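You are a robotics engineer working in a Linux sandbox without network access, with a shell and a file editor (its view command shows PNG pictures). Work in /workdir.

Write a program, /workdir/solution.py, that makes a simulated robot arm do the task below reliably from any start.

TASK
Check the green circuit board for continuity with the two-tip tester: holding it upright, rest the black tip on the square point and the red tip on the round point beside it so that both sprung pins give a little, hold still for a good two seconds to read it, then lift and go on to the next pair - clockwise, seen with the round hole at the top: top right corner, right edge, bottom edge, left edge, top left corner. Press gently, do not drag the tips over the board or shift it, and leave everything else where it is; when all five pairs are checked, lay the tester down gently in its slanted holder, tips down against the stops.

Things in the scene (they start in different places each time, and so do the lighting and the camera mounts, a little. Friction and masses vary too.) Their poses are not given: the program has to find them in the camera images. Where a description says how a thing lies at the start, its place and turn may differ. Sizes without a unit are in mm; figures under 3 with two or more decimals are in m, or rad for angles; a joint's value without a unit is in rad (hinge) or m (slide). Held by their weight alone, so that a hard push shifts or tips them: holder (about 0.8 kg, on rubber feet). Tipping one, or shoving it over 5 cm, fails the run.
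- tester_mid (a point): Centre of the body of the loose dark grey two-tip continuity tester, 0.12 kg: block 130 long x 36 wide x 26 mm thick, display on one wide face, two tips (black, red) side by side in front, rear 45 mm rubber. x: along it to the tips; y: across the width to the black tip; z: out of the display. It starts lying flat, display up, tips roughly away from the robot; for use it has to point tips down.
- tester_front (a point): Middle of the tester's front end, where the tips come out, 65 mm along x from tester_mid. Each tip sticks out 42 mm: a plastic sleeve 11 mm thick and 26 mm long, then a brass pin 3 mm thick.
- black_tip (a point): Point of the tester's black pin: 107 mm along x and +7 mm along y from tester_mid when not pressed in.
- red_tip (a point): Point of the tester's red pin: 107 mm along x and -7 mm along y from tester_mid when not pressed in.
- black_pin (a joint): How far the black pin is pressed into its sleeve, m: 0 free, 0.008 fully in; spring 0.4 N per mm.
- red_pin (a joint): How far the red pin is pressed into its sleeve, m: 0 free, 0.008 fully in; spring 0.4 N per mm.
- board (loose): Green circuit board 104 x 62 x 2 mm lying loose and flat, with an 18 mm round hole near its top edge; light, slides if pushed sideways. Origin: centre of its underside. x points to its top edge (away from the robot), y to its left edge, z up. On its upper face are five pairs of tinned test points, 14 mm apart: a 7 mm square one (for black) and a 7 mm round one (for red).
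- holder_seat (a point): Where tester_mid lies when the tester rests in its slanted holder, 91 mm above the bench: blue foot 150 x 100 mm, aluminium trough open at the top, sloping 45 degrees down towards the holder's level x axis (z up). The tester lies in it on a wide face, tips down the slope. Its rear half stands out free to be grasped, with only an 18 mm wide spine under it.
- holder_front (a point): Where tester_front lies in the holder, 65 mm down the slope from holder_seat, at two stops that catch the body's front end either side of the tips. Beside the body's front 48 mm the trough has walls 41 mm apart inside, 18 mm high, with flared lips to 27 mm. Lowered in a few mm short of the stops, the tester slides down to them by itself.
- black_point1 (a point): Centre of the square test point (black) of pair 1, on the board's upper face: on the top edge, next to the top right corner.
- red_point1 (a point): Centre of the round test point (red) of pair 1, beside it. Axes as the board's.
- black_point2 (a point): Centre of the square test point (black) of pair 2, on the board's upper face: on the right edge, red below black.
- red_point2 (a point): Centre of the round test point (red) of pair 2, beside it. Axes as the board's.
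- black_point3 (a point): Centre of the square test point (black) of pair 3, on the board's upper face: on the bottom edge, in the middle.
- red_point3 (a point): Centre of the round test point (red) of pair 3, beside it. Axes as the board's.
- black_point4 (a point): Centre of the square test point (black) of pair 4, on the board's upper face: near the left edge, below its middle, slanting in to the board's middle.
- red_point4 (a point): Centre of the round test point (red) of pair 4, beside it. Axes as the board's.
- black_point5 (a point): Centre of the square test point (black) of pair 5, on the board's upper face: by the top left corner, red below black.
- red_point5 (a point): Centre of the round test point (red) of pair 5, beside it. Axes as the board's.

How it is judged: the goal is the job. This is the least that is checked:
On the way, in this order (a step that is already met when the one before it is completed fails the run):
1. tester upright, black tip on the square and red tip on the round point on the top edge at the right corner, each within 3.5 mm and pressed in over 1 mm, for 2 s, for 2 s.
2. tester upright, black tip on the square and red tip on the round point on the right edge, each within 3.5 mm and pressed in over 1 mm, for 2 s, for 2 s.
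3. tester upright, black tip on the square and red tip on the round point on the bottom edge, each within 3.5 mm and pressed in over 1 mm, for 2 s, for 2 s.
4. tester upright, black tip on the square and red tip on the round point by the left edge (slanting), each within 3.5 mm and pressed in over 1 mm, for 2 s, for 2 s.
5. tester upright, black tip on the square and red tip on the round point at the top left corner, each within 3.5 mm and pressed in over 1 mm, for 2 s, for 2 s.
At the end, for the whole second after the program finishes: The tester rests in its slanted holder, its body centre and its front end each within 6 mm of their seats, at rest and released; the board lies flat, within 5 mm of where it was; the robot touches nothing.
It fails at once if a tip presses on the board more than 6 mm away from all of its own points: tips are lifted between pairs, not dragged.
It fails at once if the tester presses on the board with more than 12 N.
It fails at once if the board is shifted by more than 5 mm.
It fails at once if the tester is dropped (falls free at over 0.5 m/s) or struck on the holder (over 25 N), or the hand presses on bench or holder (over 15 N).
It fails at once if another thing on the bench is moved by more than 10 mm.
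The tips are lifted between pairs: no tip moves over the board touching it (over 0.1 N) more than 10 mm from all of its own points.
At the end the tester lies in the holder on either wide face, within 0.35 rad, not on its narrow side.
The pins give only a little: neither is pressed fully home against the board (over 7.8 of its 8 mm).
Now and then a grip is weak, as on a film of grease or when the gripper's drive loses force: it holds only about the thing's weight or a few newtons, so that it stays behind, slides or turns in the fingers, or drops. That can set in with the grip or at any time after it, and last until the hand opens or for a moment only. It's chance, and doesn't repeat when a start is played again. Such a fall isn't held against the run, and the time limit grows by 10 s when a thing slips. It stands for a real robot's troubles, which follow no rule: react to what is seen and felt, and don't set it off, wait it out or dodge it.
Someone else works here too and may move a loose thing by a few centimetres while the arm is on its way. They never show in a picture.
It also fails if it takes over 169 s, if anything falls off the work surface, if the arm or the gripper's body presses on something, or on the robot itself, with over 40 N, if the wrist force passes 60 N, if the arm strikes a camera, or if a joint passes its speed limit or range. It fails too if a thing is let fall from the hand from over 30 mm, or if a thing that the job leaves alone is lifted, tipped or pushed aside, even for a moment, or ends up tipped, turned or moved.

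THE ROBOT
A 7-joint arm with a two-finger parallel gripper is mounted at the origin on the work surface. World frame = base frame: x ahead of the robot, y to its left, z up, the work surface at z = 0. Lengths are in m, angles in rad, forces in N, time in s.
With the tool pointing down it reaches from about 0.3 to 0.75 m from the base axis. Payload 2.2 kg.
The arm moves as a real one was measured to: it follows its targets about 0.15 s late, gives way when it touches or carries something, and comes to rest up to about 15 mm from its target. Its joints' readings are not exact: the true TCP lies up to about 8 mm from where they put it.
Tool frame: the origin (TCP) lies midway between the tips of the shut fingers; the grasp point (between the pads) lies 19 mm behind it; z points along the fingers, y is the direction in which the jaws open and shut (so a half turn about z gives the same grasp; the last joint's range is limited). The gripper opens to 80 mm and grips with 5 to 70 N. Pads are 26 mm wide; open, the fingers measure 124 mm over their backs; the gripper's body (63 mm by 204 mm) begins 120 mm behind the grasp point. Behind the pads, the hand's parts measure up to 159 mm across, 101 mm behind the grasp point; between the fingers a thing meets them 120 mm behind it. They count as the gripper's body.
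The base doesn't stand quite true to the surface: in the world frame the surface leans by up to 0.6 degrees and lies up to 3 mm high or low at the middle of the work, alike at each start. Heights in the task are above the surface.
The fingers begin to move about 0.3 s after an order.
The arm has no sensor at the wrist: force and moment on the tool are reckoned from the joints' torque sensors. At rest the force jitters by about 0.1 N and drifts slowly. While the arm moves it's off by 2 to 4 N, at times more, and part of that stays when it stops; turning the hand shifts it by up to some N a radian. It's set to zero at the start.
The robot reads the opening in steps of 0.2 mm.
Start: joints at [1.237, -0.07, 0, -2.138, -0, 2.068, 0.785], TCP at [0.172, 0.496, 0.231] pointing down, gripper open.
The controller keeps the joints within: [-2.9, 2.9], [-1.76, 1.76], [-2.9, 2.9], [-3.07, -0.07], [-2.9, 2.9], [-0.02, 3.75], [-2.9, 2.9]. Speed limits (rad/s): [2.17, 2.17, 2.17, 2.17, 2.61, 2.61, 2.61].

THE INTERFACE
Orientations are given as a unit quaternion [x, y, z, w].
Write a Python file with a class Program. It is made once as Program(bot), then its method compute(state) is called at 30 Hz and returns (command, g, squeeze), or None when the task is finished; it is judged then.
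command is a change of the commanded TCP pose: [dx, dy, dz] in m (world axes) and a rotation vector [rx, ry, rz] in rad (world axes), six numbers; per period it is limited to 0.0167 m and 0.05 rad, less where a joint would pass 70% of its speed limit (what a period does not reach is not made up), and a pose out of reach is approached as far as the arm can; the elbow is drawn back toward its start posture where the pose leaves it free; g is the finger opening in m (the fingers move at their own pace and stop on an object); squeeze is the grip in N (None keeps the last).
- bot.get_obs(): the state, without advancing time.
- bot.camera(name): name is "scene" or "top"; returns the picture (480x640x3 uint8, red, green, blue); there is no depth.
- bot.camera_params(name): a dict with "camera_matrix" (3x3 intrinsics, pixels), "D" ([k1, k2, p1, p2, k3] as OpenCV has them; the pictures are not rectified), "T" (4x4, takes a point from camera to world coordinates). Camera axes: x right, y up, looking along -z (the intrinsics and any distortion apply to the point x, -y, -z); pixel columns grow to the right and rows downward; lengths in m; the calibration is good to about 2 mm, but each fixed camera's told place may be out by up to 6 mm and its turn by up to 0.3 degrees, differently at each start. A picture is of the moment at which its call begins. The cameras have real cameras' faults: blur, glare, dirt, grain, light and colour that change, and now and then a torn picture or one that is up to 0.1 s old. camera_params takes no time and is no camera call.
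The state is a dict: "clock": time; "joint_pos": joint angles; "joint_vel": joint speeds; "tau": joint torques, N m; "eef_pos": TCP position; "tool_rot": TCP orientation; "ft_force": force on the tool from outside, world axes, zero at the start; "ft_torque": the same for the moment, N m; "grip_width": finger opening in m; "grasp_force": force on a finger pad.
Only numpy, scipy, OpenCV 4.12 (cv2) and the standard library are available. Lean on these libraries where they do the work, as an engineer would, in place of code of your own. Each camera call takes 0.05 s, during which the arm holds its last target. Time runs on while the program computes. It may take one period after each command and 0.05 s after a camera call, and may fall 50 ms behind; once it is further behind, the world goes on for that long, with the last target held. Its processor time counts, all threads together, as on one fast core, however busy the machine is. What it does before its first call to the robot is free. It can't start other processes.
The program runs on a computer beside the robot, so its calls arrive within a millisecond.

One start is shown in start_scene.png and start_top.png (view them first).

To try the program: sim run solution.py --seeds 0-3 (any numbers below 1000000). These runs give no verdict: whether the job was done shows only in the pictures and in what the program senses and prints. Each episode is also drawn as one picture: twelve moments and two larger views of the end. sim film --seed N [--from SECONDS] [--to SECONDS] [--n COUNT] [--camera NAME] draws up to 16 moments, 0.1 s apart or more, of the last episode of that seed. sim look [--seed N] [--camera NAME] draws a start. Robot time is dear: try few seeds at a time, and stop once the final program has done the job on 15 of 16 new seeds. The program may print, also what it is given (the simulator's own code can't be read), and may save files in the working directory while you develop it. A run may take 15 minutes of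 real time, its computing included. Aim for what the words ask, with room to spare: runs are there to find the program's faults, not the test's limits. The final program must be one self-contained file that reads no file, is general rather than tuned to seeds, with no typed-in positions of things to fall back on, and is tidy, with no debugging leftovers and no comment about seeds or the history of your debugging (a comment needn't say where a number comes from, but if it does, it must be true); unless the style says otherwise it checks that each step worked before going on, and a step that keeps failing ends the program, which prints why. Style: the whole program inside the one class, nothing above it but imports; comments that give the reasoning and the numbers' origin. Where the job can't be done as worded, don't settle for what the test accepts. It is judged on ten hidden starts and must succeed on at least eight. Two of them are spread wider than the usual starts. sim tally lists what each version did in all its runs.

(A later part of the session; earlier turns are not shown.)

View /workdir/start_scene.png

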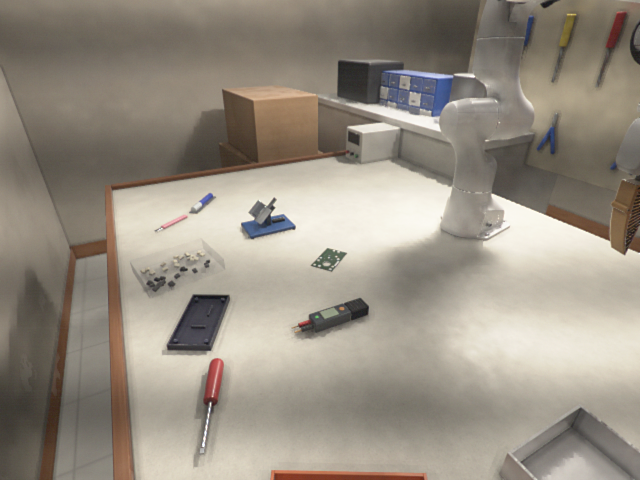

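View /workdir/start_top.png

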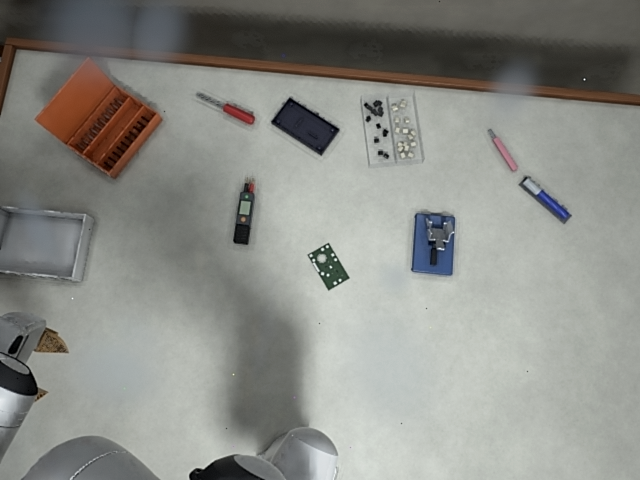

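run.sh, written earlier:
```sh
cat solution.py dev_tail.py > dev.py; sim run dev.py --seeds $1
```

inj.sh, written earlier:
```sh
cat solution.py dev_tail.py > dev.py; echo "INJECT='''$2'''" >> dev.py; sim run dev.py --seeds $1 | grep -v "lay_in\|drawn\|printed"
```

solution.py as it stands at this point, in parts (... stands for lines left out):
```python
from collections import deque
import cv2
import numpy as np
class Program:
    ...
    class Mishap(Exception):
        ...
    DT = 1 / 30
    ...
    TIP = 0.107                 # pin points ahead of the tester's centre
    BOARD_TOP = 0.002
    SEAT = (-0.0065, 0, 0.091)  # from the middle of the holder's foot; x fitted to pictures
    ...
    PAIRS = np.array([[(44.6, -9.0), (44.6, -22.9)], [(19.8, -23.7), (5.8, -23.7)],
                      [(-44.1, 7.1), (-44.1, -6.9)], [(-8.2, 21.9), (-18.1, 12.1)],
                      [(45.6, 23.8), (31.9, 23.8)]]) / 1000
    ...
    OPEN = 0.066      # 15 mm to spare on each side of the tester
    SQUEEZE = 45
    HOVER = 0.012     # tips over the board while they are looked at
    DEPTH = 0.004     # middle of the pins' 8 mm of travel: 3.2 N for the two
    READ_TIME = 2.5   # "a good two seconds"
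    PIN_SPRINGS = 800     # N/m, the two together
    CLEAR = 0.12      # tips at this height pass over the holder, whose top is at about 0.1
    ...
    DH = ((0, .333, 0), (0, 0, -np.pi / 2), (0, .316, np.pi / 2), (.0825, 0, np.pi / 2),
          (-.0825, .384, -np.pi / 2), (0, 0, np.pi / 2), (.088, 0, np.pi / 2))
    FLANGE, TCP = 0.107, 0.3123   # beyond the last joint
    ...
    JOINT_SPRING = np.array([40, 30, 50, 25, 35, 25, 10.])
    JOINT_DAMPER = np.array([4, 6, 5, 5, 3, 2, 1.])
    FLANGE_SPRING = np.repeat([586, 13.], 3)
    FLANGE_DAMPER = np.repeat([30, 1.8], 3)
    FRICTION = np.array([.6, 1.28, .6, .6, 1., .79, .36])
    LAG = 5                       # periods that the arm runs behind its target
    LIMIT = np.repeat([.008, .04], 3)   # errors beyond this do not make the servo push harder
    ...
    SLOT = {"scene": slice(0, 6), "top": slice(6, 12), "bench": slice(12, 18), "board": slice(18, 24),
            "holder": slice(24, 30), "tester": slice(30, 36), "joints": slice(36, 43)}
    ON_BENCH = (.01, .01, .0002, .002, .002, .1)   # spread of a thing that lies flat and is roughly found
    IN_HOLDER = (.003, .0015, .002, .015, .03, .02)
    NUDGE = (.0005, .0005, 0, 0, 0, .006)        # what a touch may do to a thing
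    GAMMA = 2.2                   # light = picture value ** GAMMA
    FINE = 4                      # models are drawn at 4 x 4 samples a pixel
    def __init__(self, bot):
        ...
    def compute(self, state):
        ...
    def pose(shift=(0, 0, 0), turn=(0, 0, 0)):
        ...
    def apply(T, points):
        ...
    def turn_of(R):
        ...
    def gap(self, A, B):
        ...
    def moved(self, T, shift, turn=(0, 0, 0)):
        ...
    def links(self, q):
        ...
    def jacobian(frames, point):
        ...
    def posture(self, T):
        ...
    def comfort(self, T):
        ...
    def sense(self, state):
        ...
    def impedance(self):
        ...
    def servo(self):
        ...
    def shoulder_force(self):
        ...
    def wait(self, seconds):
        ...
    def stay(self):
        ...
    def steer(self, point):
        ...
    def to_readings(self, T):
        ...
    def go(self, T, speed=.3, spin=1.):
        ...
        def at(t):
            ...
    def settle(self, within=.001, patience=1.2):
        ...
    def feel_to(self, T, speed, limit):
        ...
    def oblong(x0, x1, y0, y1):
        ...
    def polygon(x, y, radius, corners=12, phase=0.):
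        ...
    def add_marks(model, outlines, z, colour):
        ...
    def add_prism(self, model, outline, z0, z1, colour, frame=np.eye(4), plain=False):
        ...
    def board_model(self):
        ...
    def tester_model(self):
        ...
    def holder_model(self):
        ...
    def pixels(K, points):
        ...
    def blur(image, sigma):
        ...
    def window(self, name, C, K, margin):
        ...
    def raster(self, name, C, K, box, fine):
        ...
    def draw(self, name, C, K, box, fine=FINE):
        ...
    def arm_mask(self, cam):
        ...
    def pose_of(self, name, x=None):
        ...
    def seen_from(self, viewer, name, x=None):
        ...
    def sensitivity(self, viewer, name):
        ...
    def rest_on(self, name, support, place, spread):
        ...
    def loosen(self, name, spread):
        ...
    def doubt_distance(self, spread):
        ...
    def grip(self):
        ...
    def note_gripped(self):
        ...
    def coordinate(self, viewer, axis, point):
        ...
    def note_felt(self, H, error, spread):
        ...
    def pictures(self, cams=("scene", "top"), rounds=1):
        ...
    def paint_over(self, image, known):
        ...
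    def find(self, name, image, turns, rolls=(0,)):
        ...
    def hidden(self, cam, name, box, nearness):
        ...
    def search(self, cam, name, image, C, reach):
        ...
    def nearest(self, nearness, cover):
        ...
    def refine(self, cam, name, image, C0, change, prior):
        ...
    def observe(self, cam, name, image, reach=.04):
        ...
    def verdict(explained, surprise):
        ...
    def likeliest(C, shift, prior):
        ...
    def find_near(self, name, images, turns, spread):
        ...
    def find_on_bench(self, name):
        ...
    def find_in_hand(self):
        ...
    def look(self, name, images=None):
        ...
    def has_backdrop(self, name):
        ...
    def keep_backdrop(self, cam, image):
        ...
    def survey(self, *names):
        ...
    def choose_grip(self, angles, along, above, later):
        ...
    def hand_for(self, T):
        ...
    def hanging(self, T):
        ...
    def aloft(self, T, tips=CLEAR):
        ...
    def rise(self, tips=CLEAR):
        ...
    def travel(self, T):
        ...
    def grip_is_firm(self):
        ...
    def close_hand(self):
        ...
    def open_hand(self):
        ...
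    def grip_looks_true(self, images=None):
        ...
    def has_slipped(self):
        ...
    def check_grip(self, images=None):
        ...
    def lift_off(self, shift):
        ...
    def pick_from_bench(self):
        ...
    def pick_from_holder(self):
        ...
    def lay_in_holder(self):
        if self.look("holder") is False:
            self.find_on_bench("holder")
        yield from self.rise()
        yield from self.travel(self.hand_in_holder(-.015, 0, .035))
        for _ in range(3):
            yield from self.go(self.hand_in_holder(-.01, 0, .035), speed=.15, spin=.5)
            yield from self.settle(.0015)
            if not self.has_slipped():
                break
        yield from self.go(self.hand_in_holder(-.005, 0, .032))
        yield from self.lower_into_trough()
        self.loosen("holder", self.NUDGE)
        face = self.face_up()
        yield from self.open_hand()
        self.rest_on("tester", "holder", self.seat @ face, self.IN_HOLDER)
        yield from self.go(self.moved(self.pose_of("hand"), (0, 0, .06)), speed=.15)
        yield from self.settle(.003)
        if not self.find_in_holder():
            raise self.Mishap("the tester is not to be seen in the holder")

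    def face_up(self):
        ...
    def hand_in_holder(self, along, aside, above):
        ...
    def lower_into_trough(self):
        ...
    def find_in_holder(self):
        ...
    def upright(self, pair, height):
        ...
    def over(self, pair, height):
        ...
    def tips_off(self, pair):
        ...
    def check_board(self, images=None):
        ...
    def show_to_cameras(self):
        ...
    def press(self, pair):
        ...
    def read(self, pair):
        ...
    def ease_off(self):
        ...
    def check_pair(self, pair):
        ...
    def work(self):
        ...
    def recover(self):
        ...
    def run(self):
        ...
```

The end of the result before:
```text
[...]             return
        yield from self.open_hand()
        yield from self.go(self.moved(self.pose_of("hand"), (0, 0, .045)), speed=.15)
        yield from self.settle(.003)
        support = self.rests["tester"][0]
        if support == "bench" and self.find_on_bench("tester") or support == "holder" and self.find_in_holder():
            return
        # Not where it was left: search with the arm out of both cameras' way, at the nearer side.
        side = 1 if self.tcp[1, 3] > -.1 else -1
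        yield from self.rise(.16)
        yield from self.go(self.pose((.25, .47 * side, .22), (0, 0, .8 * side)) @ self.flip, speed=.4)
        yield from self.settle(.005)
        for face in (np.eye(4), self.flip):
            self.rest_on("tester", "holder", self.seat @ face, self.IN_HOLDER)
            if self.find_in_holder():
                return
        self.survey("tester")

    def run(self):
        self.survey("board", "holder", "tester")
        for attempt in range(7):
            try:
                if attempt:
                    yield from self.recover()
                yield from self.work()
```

```bash
cd /workdir && sed -n 1198,1210p solution.py; cat harness.py; export OMP_NUM_THREADS=1 OPENBLAS_NUM_THREADS=1; for s in 35 75 107; do python3 harness.py $s $((s+1)) & done; wait; cat run.sh inj.sh; cat dev_tail.py
```

```text
                if attempt:
                    yield from self.recover()
                yield from self.work()
                print("All five pairs are checked and the tester is in its holder.")
                return
            except self.Mishap as mishap:
                print(f"At {self.state['clock']:.0f} s: {mishap}.")
        raise RuntimeError("too many steps went wrong")
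import sys,io,contextlib
from arm import *
import arm as A
from multiprocessing import Pool
exec(open('solution.py').read())
np.set_printoptions(suppress=True,linewidth=200)
def trial(seed):
    r=np.random.default_rng(seed);side=r.choice([-1,1]);P=Program.pose
    lay=dict(board=(r.uniform(.46,.66),r.uniform(-.1,.12),r.uniform(-.65,.65)),tester=(r.uniform(.42,.6),side*r.uniform(.17,.39),r.uniform(-.8,.8)),holder=(r.uniform(.41,.62),-side*r.uniform(.2,.39),r.uniform(-.65,.5)))
    a=Arm(Q0.copy(),r.uniform(.85,1.15));t=[0];F=[np.zeros(3)]
    class Bot:
        def camera_params(s,n):return dict(camera_matrix=np.eye(3),T=np.eye(4))
        def get_obs(s):return dict(clock=t[0],joint_pos=a.q,joint_vel=a.v,ft_force=F[0],grip_width=.034,grasp_force=45)
    class T(Program):
        def survey(s,*n):
            for k,(x,y,w) in lay.items():s.rest_on(k,'bench',P((x,y,.013*(k=='tester')),(0,0,w))@(s.flip if k=='tester' and FLIP else np.eye(4)),[.001]*6)
        def look(s,*n,**k):t[0]+=.2;return True
        def pictures(s,*a):t[0]+=.15
        def shoulder_force(s):return 800*max(0,-s.tips_off(s.checked)[1])
        def choose_grip(s,a,b,c,l):
            g=Program.choose_grip(s,a,b,c,l);print('a%.0f%s'%(np.degrees(np.arccos(g[0,2])),'R'*int(g[1,1]>0)),np.round([s.comfort(T@g) for T in(s.pose_of('tester'),*l)],2));return g
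        def note_felt(s,*a):pass
        def find_on_bench(s,n):t[0]+=.6;return True
        def recover(s):raise RuntimeError("x")
    p=T(Bot());Q=[];V=[];E=[];out=io.StringIO();near=1
    with contextlib.redirect_stdout(out):
      while t[0]<170:
        c=p.compute(p.bot.get_obs())
        if c is None:break
        a.step(c[0]);t[0]+=1/30;F[0]=np.array([0,0,800*max(0,-p.tips_off(0)[1]) if p.holding else 0]);Q.append(a.q);V.append(a.v)
        if p.holding and p.checked<5 and p.tips_off(p.checked)[1]<.001 and p.tips_off(p.checked)[0]<.02:E.append((p.tips_off(p.checked)[0],p.target[2,3]>p.path[0][2,3]+1e-5))
    Q=np.array(Q)
    return '%2d t%3.0f q3 %.1f q4 %.2f..%.2f q5 %.1f q6 %.2f q7 %.1f..%.1f v %.1f e %.1f %.1f '%(seed,t[0],abs(Q[:,2]).max(),Q[:,3].min(),Q[:,3].max(),abs(Q[:,4]).max(),Q[:,5].max(),Q[:,6].min(),Q[:,6].max(),np.abs(V).max(),max([x for x,u in E if not u] or [0])*1000,max([x for x,u in E if u] or [0])*1000)+' '.join(str(np.round(v,2)) for v in lay.values())+' '+out.getvalue().replace('\n',' ').replace('All five pairs are checked and the tester is in its holder.','ok')[:150]
FLIP=len(sys.argv)>3
print('\n'.join(Pool(4).map(trial,range(int(sys.argv[1]),int(sys.argv[2])),1)))
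107 t 33 q3 0.5 q4 -2.61..-0.09 q5 1.0 q6 3.15 q7 -0.3..1.0 v 1.6 e 0.0 0.0 [0.56 0.01 0.31] [ 0.51 -0.19 -0.14] [0.62 0.23 0.29] a69 [-0.01  0.03] a25 [0.26 0.27 0.5 ] At 33 s: the arm did not get where it was sent. Stopped after 0 of 5 pairs: x 
35 t 36 q3 0.6 q4 -2.86..-0.10 q5 2.1 q6 3.07 q7 -1.5..1.0 v 1.8 e 0.0 0.0 [0.55 0.11 0.58] [ 0.44 -0.17 -0.07] [0.6  0.35 0.39] a63 [-0.15 -0.02] a25 [0.32 0.26 0.47] At 36 s: the arm did not get where it was sent. Stopped after 0 of 5 pairs: x 
75 t 34 q3 0.3 q4 -2.29..-0.09 q5 0.4 q6 3.29 q7 0.1..0.9 v 1.2 e 0.0 0.0 [0.49 0.05 0.24] [0.59 0.34 0.68] [ 0.61 -0.36 -0.64] a60 [-0.02  0.03] a25 [0.33 0.41 0.61] At 34 s: the arm did not get where it was sent. Stopped after 0 of 5 pairs: x 
cat solution.py dev_tail.py > dev.py; sim run dev.py --seeds $1
cat solution.py dev_tail.py > dev.py; echo "INJECT='''$2'''" >> dev.py; sim run dev.py --seeds $1 | grep -v "lay_in\|drawn\|printed"

import pickle,os,time
Base=Program
class Program(Base):
    def __init__(s,bot):
        s.ev=[];s.log=[];s.depth=0;s.recs=[];s.fl=[]
        Base.__init__(s,bot)
        s.tag=0
    def compute(s,st):
        try: r=Base.compute(s,st)
        except Exception:
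            s.save();raise
        s.log.append((st,s.target@s.point,s.tcp@s.point,s.sent[-1],s.shoulder_force()))
        if r is None or st["clock"]>166:
            s.save();return None
        if INJECT and r is not None and not getattr(s,'inj',0) and eval(INJECT):s.inj=st['clock'];s.say('INJECT')
        if r is not None and st['clock']<getattr(s,'inj',-9)+.45:r=(r[0],.042,r[2])
        return r
    def save(s):
        k=len([f for f in os.listdir('d') if f.startswith('r')]);print('saved r%03d'%k)
        for n,e in enumerate(s.ev):
            if e[0]=='pic':
                f='d/im/%03d_%03d.png'%(k,n);cv2.imwrite(f,e[3],[cv2.IMWRITE_PNG_COMPRESSION,0]);s.ev[n]=e[:3]+(f,)
        pickle.dump(dict(ev=s.ev,log=s.log,lens=s.lens,mount=s.mount,x=s.x,recs=s.recs),open('d/r%03d.pkl'%k,'wb'))
    def say(s,*a): print('%5.1f'%s.state['clock'],*a)
    def pictures(s,*a):
        I=Base.pictures(s,*a)
        for cam,i in I.items():s.ev.append(('pic',s.state,cam,np.clip(i*160+.5,0,255).astype('u1')))
        return I
    def verdict(s,*a): s.last=(0,*a);return Base.verdict(*a)
    def refine(s,*a): r=Base.refine(s,*a);s.ch=r[0];s.who=a[:2];return r
    def read(s,pair):
        s.felt=None;f0=s.state['ft_force'][2]
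        r=yield from Base.read(s,pair);o=s.tips_off(pair);s.say('  read',pair+1,r,'knee',s.felt,'beside %.1f h %.1f'%(o[0]*1000,o[1]*1000),'F %.1f'%(s.state['ft_force'][2]-f0));return r
    def lower_into_trough(s):
        s.fl=[];yield from Base.lower_into_trough(s);s.say('  trough',s.fl)
    def choose_grip(s,a,b,c,l):
        g=Base.choose_grip(s,a,b,c,l);s.say('  a%.0f%s'%(np.degrees(np.arccos(g[0,2])),'R'*int(g[1,1]>0)),np.round([s.comfort(T@g) for T in(s.pose_of('tester'),*l)],2));return g
    def find_in_holder(s):
        r=Base.find_in_holder(s);s.say('  seat',r,s.seated,np.round(s.x[30:36]*1000,1));return r
def _wrap(n):
    f=getattr(Base,n)
    def g(s,*a,**k):
        if s.depth==0: s.ev.append((n,s.state,tuple(x for x in a if not(isinstance(x,np.ndarray) and x.ndim==3 or isinstance(x,dict))),k))
        if n=='note_felt' and a[2]<.001:s.recs.append((s.state['clock'],s.tips_off(0)[1]+a[1]))
        s.depth+=1
        try:
            r=f(s,*a,**k)
            if n=='note_felt':s.felt='%.1f/%.1f'%(-a[1]*1000,a[2]*1000);s.fl.append(s.felt)
            if n=='observe' and r!='hidden' and (VERBOSE or r!='seen' or s.last[2]>3.8): s.say(*s.who,'m%.2f e%.2f s%.1f'%s.last,np.round(s.ch*1000,1),r)
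            return r
        finally: s.depth-=1
    setattr(Program,n,g)
for n in('observe','rest_on','loosen','note_gripped','note_felt','doubt_distance','keep_backdrop','find_near'):_wrap(n)
def _trace(n):
    f=getattr(Base,n)
    def g(s,*a,**k):
        if n!='feel_to':s.say(n,*a,'w%.1f f%.0f'%(s.state['grip_width']*1000,s.state['grasp_force']))
        r=yield from f(s,*a,**k)
        if n=='feel_to' and r:s.say('  felt',np.round(np.linalg.norm(s.gap(a[0],s.pose_of('hand'))[:3])*1000,1))
        return r
    setattr(Program,n,g)
for n in('pick_from_bench','lay_in_holder','pick_from_holder','recover','feel_to'):_trace(n)
VERBOSE=False;INJECT=None
np.set_printoptions(suppress=True,linewidth=200)
```

```bash
cd /workdir && cp solution.py sol_bak_ctx3.py && cat edlib.py && python3 - <<'E'
s=open('solution.py').read()
old='''        yield from self.go(self.moved(self.pose_of("hand"), (0, 0, .06)), speed=.15)
'''
new='''        # Straight up, or, at the end of the arm's reach, backwards along the tester as well.
        ways = [self.moved(self.pose_of("hand"), self.pose_of("holder")[:3, :3] @ (-back, 0, .06))
                for back in (0, .02, .04, .06)]
        yield from self.go(max(ways, key=lambda T: min(self.comfort(T), .05)), speed=.15)
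'''
assert old in s
open('solution.py','w').write(s.replace(old,new))
E
export OMP_NUM_THREADS=1 OPENBLAS_NUM_THREADS=1; for s in 35 75 107; do python3 harness.py $s $((s+1)) & done; wait; sim tally
```

```text
class Ed:
    def __init__(e,f): e.f=f;e.s=open(f).read()
    def rep(e,a,b):
        assert e.s.count(a)==1,(e.s.count(a),a)
        e.s=e.s.replace(a,b)
    def span(e,a,b,new):
        i=e.s.index(a);j=e.s.index(b,i) if b else len(e.s);e.s=e.s[:i]+new+e.s[j:]
    def save(e): open(e.f,'w').write(e.s)
75 t 28 q3 0.3 q4 -2.29..-0.10 q5 0.4 q6 3.29 q7 0.1..0.9 v 1.2 e 0.0 0.0 [0.49 0.05 0.24] [0.59 0.34 0.68] [ 0.61 -0.36 -0.64] a60 [-0.02  0.03] At 28 s: the arm did not get where it was sent. Stopped after 0 of 5 pairs: x 
107 t 33 q3 0.5 q4 -2.61..-0.08 q5 1.0 q6 3.15 q7 -0.3..1.0 v 1.6 e 0.0 0.0 [0.56 0.01 0.31] [ 0.51 -0.19 -0.14] [0.62 0.23 0.29] a69 [-0.01  0.03] a25 [0.26 0.27 0.5 ] At 33 s: the arm did not get where it was sent. Stopped after 0 of 5 pairs: x 
35 t 35 q3 0.6 q4 -2.86..-0.08 q5 2.1 q6 3.07 q7 -1.5..1.0 v 1.8 e 0.0 0.0 [0.55 0.11 0.58] [ 0.44 -0.17 -0.07] [0.6  0.35 0.39] a63 [-0.15 -0.02] a25 [0.32 0.26 0.47] At 35 s: the arm did not get where it was sent. Stopped after 0 of 5 pairs: x 
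version 1, p0.py: 2 runs, on seeds 0-1; peak wrist force 0 N, highest fall 0 mm, largest shift of a thing to be left alone 0 mm
version 2, p0.py: 10 runs, on seeds 2-11; peak wrist force 0 N, highest fall 0 mm, largest shift of a thing to be left alone 0 mm
version 3, p1.py: 1 runs, on seeds 0; peak wrist force 2 N, highest fall 0 mm, largest shift of a thing to be left alone 0 mm
version 4, p1.py: 1 runs, on seeds 1; peak wrist force 0 N, highest fall 0 mm, largest shift of a thing to be left alone 0 mm
version 5, dev.py: 1 runs, on seeds 3; peak wrist force 29 N, highest fall 0 mm, largest shift of a thing to be left alone 0 mm
version 6, dev.py: 1 runs, on seeds 3; peak wrist force 5 N, highest fall 0 mm, largest shift of a thing to be left alone 0 mm
version 7, dev.py: 4 runs, on seeds 5-8; peak wrist force 17 N, highest fall 0 mm, largest shift of a thing to be left alone 0 mm
version 8, dev.py: 4 runs, on seeds 5-8; peak wrist force 4 N, highest fall 0 mm, largest shift of a thing to be left alone 0 mm
version 9, dev.py: 8 runs, on seeds 9-16; peak wrist force 10 N, highest fall 2 mm, largest shift of a thing to be left alone 0 mm
version 10, dev.py: 2 runs, on seeds 20-21; peak wrist force 8 N, highest fall 98 mm, largest shift of a thing to be left alone 0 mm
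version 11, dev.py: 2 runs, on seeds 22-23; peak wrist force 6 N, highest fall 94 mm, largest shift of a thing to be left alone 0 mm
The program as it stands hasn't run.
```

```bash
cd /workdir && sed -e 's/a.step(c\[0\]);/a.step(c[0]);(len(Q)%12==0 and t[0]>14) and sys.stderr.write("%.1f %s tcp %s cmf %.2f %s\\n"%(t[0],np.round(a.q,2),np.round(p.tcp[:3,3],3),p.comfort(p.target),stack(p.job)));/' -e 's/^def trial/def stack(g):\n    o=[]\n    while g is not None and hasattr(g,"gi_frame"):o.append("%s:%d"%(g.gi_code.co_name,g.gi_frame.f_lineno));g=g.gi_yieldfrom\n    return " ".join(o[2:])\ndef trial/' harness.py > h2.py; export OMP_NUM_THREADS=1 OPENBLAS_NUM_THREADS=1; python3 h2.py 107 108 2>&1 | tail -42;  python3 h2.py 75 76 2>&1 | tail -25
```

```text
17.0 [ 0.14  0.5   0.18 -1.47 -0.08  1.78  0.88] tcp [0.612 0.169 0.177] cmf 0.30 lay_in_holder:962 travel:854 go:289
17.4 [ 0.22  0.61  0.19 -1.29 -0.09  1.67  0.9 ] tcp [0.614 0.228 0.179] cmf 0.27 lay_in_holder:962 travel:859
17.8 [ 0.22  0.63  0.19 -1.25 -0.09  1.65  0.9 ] tcp [0.618 0.232 0.18 ] cmf 0.27 lay_in_holder:962 travel:859
18.2 [ 0.23  0.63  0.17 -1.25 -0.08  1.65  0.89] tcp [0.618 0.231 0.181] cmf 0.27 lay_in_holder:962 travel:859
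18.6 [ 0.25  0.63  0.15 -1.26 -0.07  1.66  0.89] tcp [0.617 0.231 0.18 ] cmf 0.27 lay_in_holder:962 travel:859
19.0 [ 0.26  0.62  0.14 -1.26 -0.06  1.66  0.89] tcp [0.617 0.232 0.18 ] cmf 0.27 lay_in_holder:962 travel:859
19.4 [ 0.27  0.62  0.12 -1.26 -0.05  1.66  0.88] tcp [0.617 0.232 0.18 ] cmf 0.27 lay_in_holder:962 travel:859
19.8 [ 0.28  0.62  0.11 -1.26 -0.05  1.66  0.88] tcp [0.617 0.232 0.18 ] cmf 0.27 lay_in_holder:962 travel:859
20.2 [ 0.28  0.62  0.1  -1.26 -0.04  1.66  0.87] tcp [0.617 0.232 0.18 ] cmf 0.26 lay_in_holder:964 go:289
20.6 [ 0.3   0.7   0.08 -1.17 -0.03  1.59  0.87] tcp [0.615 0.23  0.168] cmf 0.16 lay_in_holder:964 go:289
21.0 [ 0.31  0.97  0.07 -0.79 -0.03  1.35  0.86] tcp [0.616 0.229 0.132] cmf 0.01 lay_in_holder:964 go:289
21.4 [ 0.33  1.12  0.06 -0.52 -0.03  1.23  0.86] tcp [0.621 0.234 0.126] cmf 0.01 lay_in_holder:965 settle:298
21.8 [ 0.33  1.2   0.06 -0.39 -0.02  1.17  0.86] tcp [0.62  0.233 0.125] cmf 0.01 lay_in_holder:965 settle:298
22.4 [ 0.34  1.22  0.05 -0.35 -0.02  1.15  0.85] tcp [0.621 0.233 0.125] cmf 0.01 lay_in_holder:968 go:289
22.8 [ 0.34  1.22  0.05 -0.36 -0.02  1.17  0.85] tcp [0.622 0.233 0.118] cmf 0.03 lay_in_holder:969 lower_into_trough:998
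23.2 [ 0.34  1.3   0.04 -0.23 -0.01  1.11  0.85] tcp [0.618 0.231 0.114] cmf 0.07 lay_in_holder:969 lower_into_trough:998
23.6 [ 0.34  1.38  0.04 -0.13 -0.01  1.06  0.85] tcp [0.608 0.229 0.102] cmf 0.11 lay_in_holder:969 lower_into_trough:998
24.0 [ 0.35  1.42  0.04 -0.14 -0.01  1.05  0.85] tcp [0.593 0.225 0.072] cmf 0.09 lay_in_holder:972 open_hand:881 wait:236
24.4 [ 0.35  1.43  0.04 -0.16 -0.01  1.05  0.85] tcp [0.586 0.223 0.062] cmf 0.09 lay_in_holder:972 open_hand:881 wait:236
24.8 [ 0.35  1.43  0.03 -0.19 -0.    1.05  0.85] tcp [0.581 0.222 0.055] cmf 0.09 lay_in_holder:977 go:289
25.2 [ 0.35  1.43  0.03 -0.11  0.    0.96  0.85] tcp [0.571 0.218 0.076] cmf 0.14 lay_in_holder:977 go:289
25.6 [ 0.35  1.44  0.03 -0.1   0.01  0.9   0.86] tcp [0.548 0.213 0.083] cmf 0.15 lay_in_holder:978 settle:293 wait:236
26.0 [ 0.35  1.42  0.03 -0.1   0.02  0.9   0.86] tcp [0.553 0.216 0.093] cmf 0.15 lay_in_holder:978 settle:298
26.4 [ 0.34  1.37  0.03 -0.15  0.02  0.93  0.85] tcp [0.565 0.217 0.106] cmf 0.15 lay_in_holder:978 settle:298
26.8 [ 0.35  1.37  0.02 -0.12  0.02  0.91  0.86] tcp [0.567 0.217 0.118] cmf 0.15 lay_in_holder:978 settle:298
27.4 [ 0.35  1.41  0.02 -0.1   0.02  0.9   0.86] tcp [0.56  0.214 0.106] cmf 0.22 pick_from_holder:952 go:289
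27.8 [ 0.35  1.57  0.02 -0.1   0.02  0.84  0.86] tcp [0.501 0.196 0.023] cmf 0.31 pick_from_holder:952 go:289
28.2 [ 0.36  1.73  0.02 -0.1   0.03  0.75  0.87] tcp [ 0.427  0.174 -0.041] cmf 0.39 pick_from_holder:952 go:289
28.6 [ 0.36  1.76  0.02 -0.08  0.04  0.65  0.89] tcp [ 0.398  0.169 -0.029] cmf 0.47 pick_from_holder:952 go:289
29.0 [ 0.37  1.76  0.02 -0.08  0.05  0.56  0.9 ] tcp [ 0.381  0.165 -0.003] cmf 0.54 pick_from_holder:952 go:289
29.4 [ 0.37  1.76  0.02 -0.08  0.05  0.46  0.92] tcp [0.366 0.16  0.023] cmf 0.56 pick_from_holder:952 go:289
29.8 [ 0.37  1.76  0.02 -0.08  0.06  0.38  0.94] tcp [0.356 0.156 0.048] cmf 0.37 pick_from_holder:952 go:289
30.2 [ 0.4   1.7   0.01 -0.14  0.06  0.41  0.92] tcp [0.361 0.167 0.059] cmf 0.34 pick_from_holder:953 go:289
30.6 [ 0.4   1.55  0.02 -0.39  0.05  0.55  0.91] tcp [0.375 0.177 0.056] cmf 0.30 pick_from_holder:953 go:289
31.0 [ 0.38  1.51  0.07 -0.42  0.04  0.57  0.91] tcp [0.378 0.186 0.058] cmf 0.29 pick_from_holder:953 go:289
31.4 [ 0.36  1.49  0.12 -0.43  0.04  0.59  0.95] tcp [0.385 0.196 0.066] cmf 0.27 pick_from_holder:953 go:289
31.8 [ 0.34  1.46  0.16 -0.43  0.04  0.61  0.97] tcp [0.392 0.204 0.073] cmf 0.26 pick_from_holder:953 go:289
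32.2 [ 0.33  1.44  0.19 -0.43  0.05  0.63  0.98] tcp [0.399 0.214 0.079] cmf 0.26 pick_from_holder:954 settle:293 wait:236
32.6 [ 0.32  1.41  0.22 -0.43  0.06  0.64  1.01] tcp [0.405 0.224 0.093] cmf 0.26 pick_from_holder:954 settle:298
33.0 [ 0.31  1.4   0.22 -0.43  0.07  0.67  1.  ] tcp [0.414 0.228 0.094] cmf 0.26 pick_from_holder:954 settle:298
33.4 [ 0.29  1.39  0.22 -0.43  0.09  0.7   0.99] tcp [0.424 0.229 0.095] cmf 0.26 pick_from_holder:954 settle:298
107 t 33 q3 0.5 q4 -2.61..-0.08 q5 1.0 q6 3.15 q7 -0.3..1.0 v 1.6 e 0.0 0.0 [0.56 0.01 0.31] [ 0.51 -0.19 -0.14] [0.62 0.23 0.29] a69 [-0.01  0.03] a25 [0.26 0.27 0.5 ] At 33 s: the arm did not get where it was sent. Stopped after 0 of 5 pairs: x 
18.6 [-0.4   0.74 -0.24 -1.07  0.17  1.66  0.81] tcp [ 0.609 -0.364  0.187] cmf 0.19 lay_in_holder:962 travel:859
19.0 [-0.42  0.74 -0.21 -1.07  0.15  1.66  0.81] tcp [ 0.609 -0.364  0.187] cmf 0.19 lay_in_holder:962 travel:859
19.4 [-0.43  0.73 -0.19 -1.07  0.13  1.66  0.82] tcp [ 0.609 -0.365  0.187] cmf 0.19 lay_in_holder:962 travel:859
19.8 [-0.44  0.73 -0.17 -1.07  0.12  1.66  0.83] tcp [ 0.609 -0.365  0.187] cmf 0.19 lay_in_holder:962 travel:859
20.2 [-0.45  0.73 -0.15 -1.07  0.11  1.66  0.83] tcp [ 0.609 -0.365  0.187] cmf 0.19 lay_in_holder:962 travel:859
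20.6 [-0.46  0.73 -0.13 -1.08  0.1   1.67  0.84] tcp [ 0.609 -0.365  0.187] cmf 0.19 lay_in_holder:962 travel:859
21.0 [-0.47  0.73 -0.12 -1.08  0.09  1.67  0.84] tcp [ 0.609 -0.365  0.187] cmf 0.19 lay_in_holder:962 travel:859
21.4 [-0.48  0.73 -0.11 -1.08  0.08  1.67  0.84] tcp [ 0.609 -0.365  0.187] cmf 0.19 lay_in_holder:962 travel:859
21.8 [-0.49  0.73 -0.09 -1.08  0.07  1.67  0.85] tcp [ 0.609 -0.365  0.187] cmf 0.18 lay_in_holder:964 go:289
22.2 [-0.51  0.83 -0.07 -0.97  0.07  1.61  0.85] tcp [ 0.608 -0.362  0.161] cmf 0.08 lay_in_holder:964 go:289
22.6 [-0.53  1.06 -0.05 -0.64  0.07  1.43  0.86] tcp [ 0.609 -0.363  0.127] cmf 0.01 lay_in_holder:965 settle:293 wait:236
23.0 [-0.54  1.15 -0.05 -0.46  0.07  1.36  0.86] tcp [ 0.614 -0.369  0.129] cmf 0.01 lay_in_holder:965 settle:298
23.4 [-0.54  1.22 -0.05 -0.34  0.07  1.3   0.87] tcp [ 0.612 -0.367  0.125] cmf 0.01 lay_in_holder:965 settle:298
24.0 [-0.54  1.22 -0.05 -0.34  0.07  1.3   0.87] tcp [ 0.612 -0.367  0.125] cmf 0.00 lay_in_holder:968 go:289
24.4 [-0.54  1.24 -0.04 -0.32  0.06  1.3   0.87] tcp [ 0.613 -0.367  0.119] cmf 0.05 lay_in_holder:969 lower_into_trough:998
24.8 [-0.55  1.34 -0.04 -0.16  0.06  1.24  0.87] tcp [ 0.608 -0.364  0.112] cmf 0.09 lay_in_holder:969 lower_into_trough:998
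25.2 [-0.55  1.4  -0.04 -0.12  0.06  1.21  0.87] tcp [ 0.596 -0.357  0.085] cmf 0.09 lay_in_holder:972 open_hand:881 wait:236
25.6 [-0.55  1.42 -0.03 -0.16  0.06  1.21  0.87] tcp [ 0.583 -0.351  0.058] cmf 0.09 lay_in_holder:972 open_hand:881 wait:236
26.0 [-0.55  1.42 -0.03 -0.16  0.05  1.21  0.87] tcp [ 0.583 -0.35   0.058] cmf 0.07 lay_in_holder:977 go:289
26.4 [-0.55  1.42 -0.03 -0.16  0.05  1.19  0.88] tcp [ 0.576 -0.346  0.052] cmf 0.12 lay_in_holder:977 go:289
26.8 [-0.55  1.42 -0.03 -0.1   0.05  1.07  0.88] tcp [ 0.556 -0.333  0.08 ] cmf 0.15 lay_in_holder:977 go:289
27.2 [-0.55  1.43 -0.03 -0.1   0.04  1.06  0.88] tcp [ 0.55  -0.334  0.076] cmf 0.15 lay_in_holder:978 settle:298
27.6 [-0.54  1.4  -0.03 -0.11  0.03  1.09  0.88] tcp [ 0.561 -0.339  0.088] cmf 0.15 lay_in_holder:978 settle:298
28.0 [-0.55  1.39 -0.01 -0.1   0.03  1.09  0.88] tcp [ 0.569 -0.338  0.1  ] cmf 0.15 lay_in_holder:978 settle:298
75 t 28 q3 0.3 q4 -2.29..-0.10 q5 0.4 q6 3.29 q7 0.1..0.9 v 1.2 e 0.0 0.0 [0.49 0.05 0.24] [0.59 0.34 0.68] [ 0.61 -0.36 -0.64] a60 [-0.02  0.03] At 28 s: the arm did not get where it was sent. Stopped after 0 of 5 pairs: x
```

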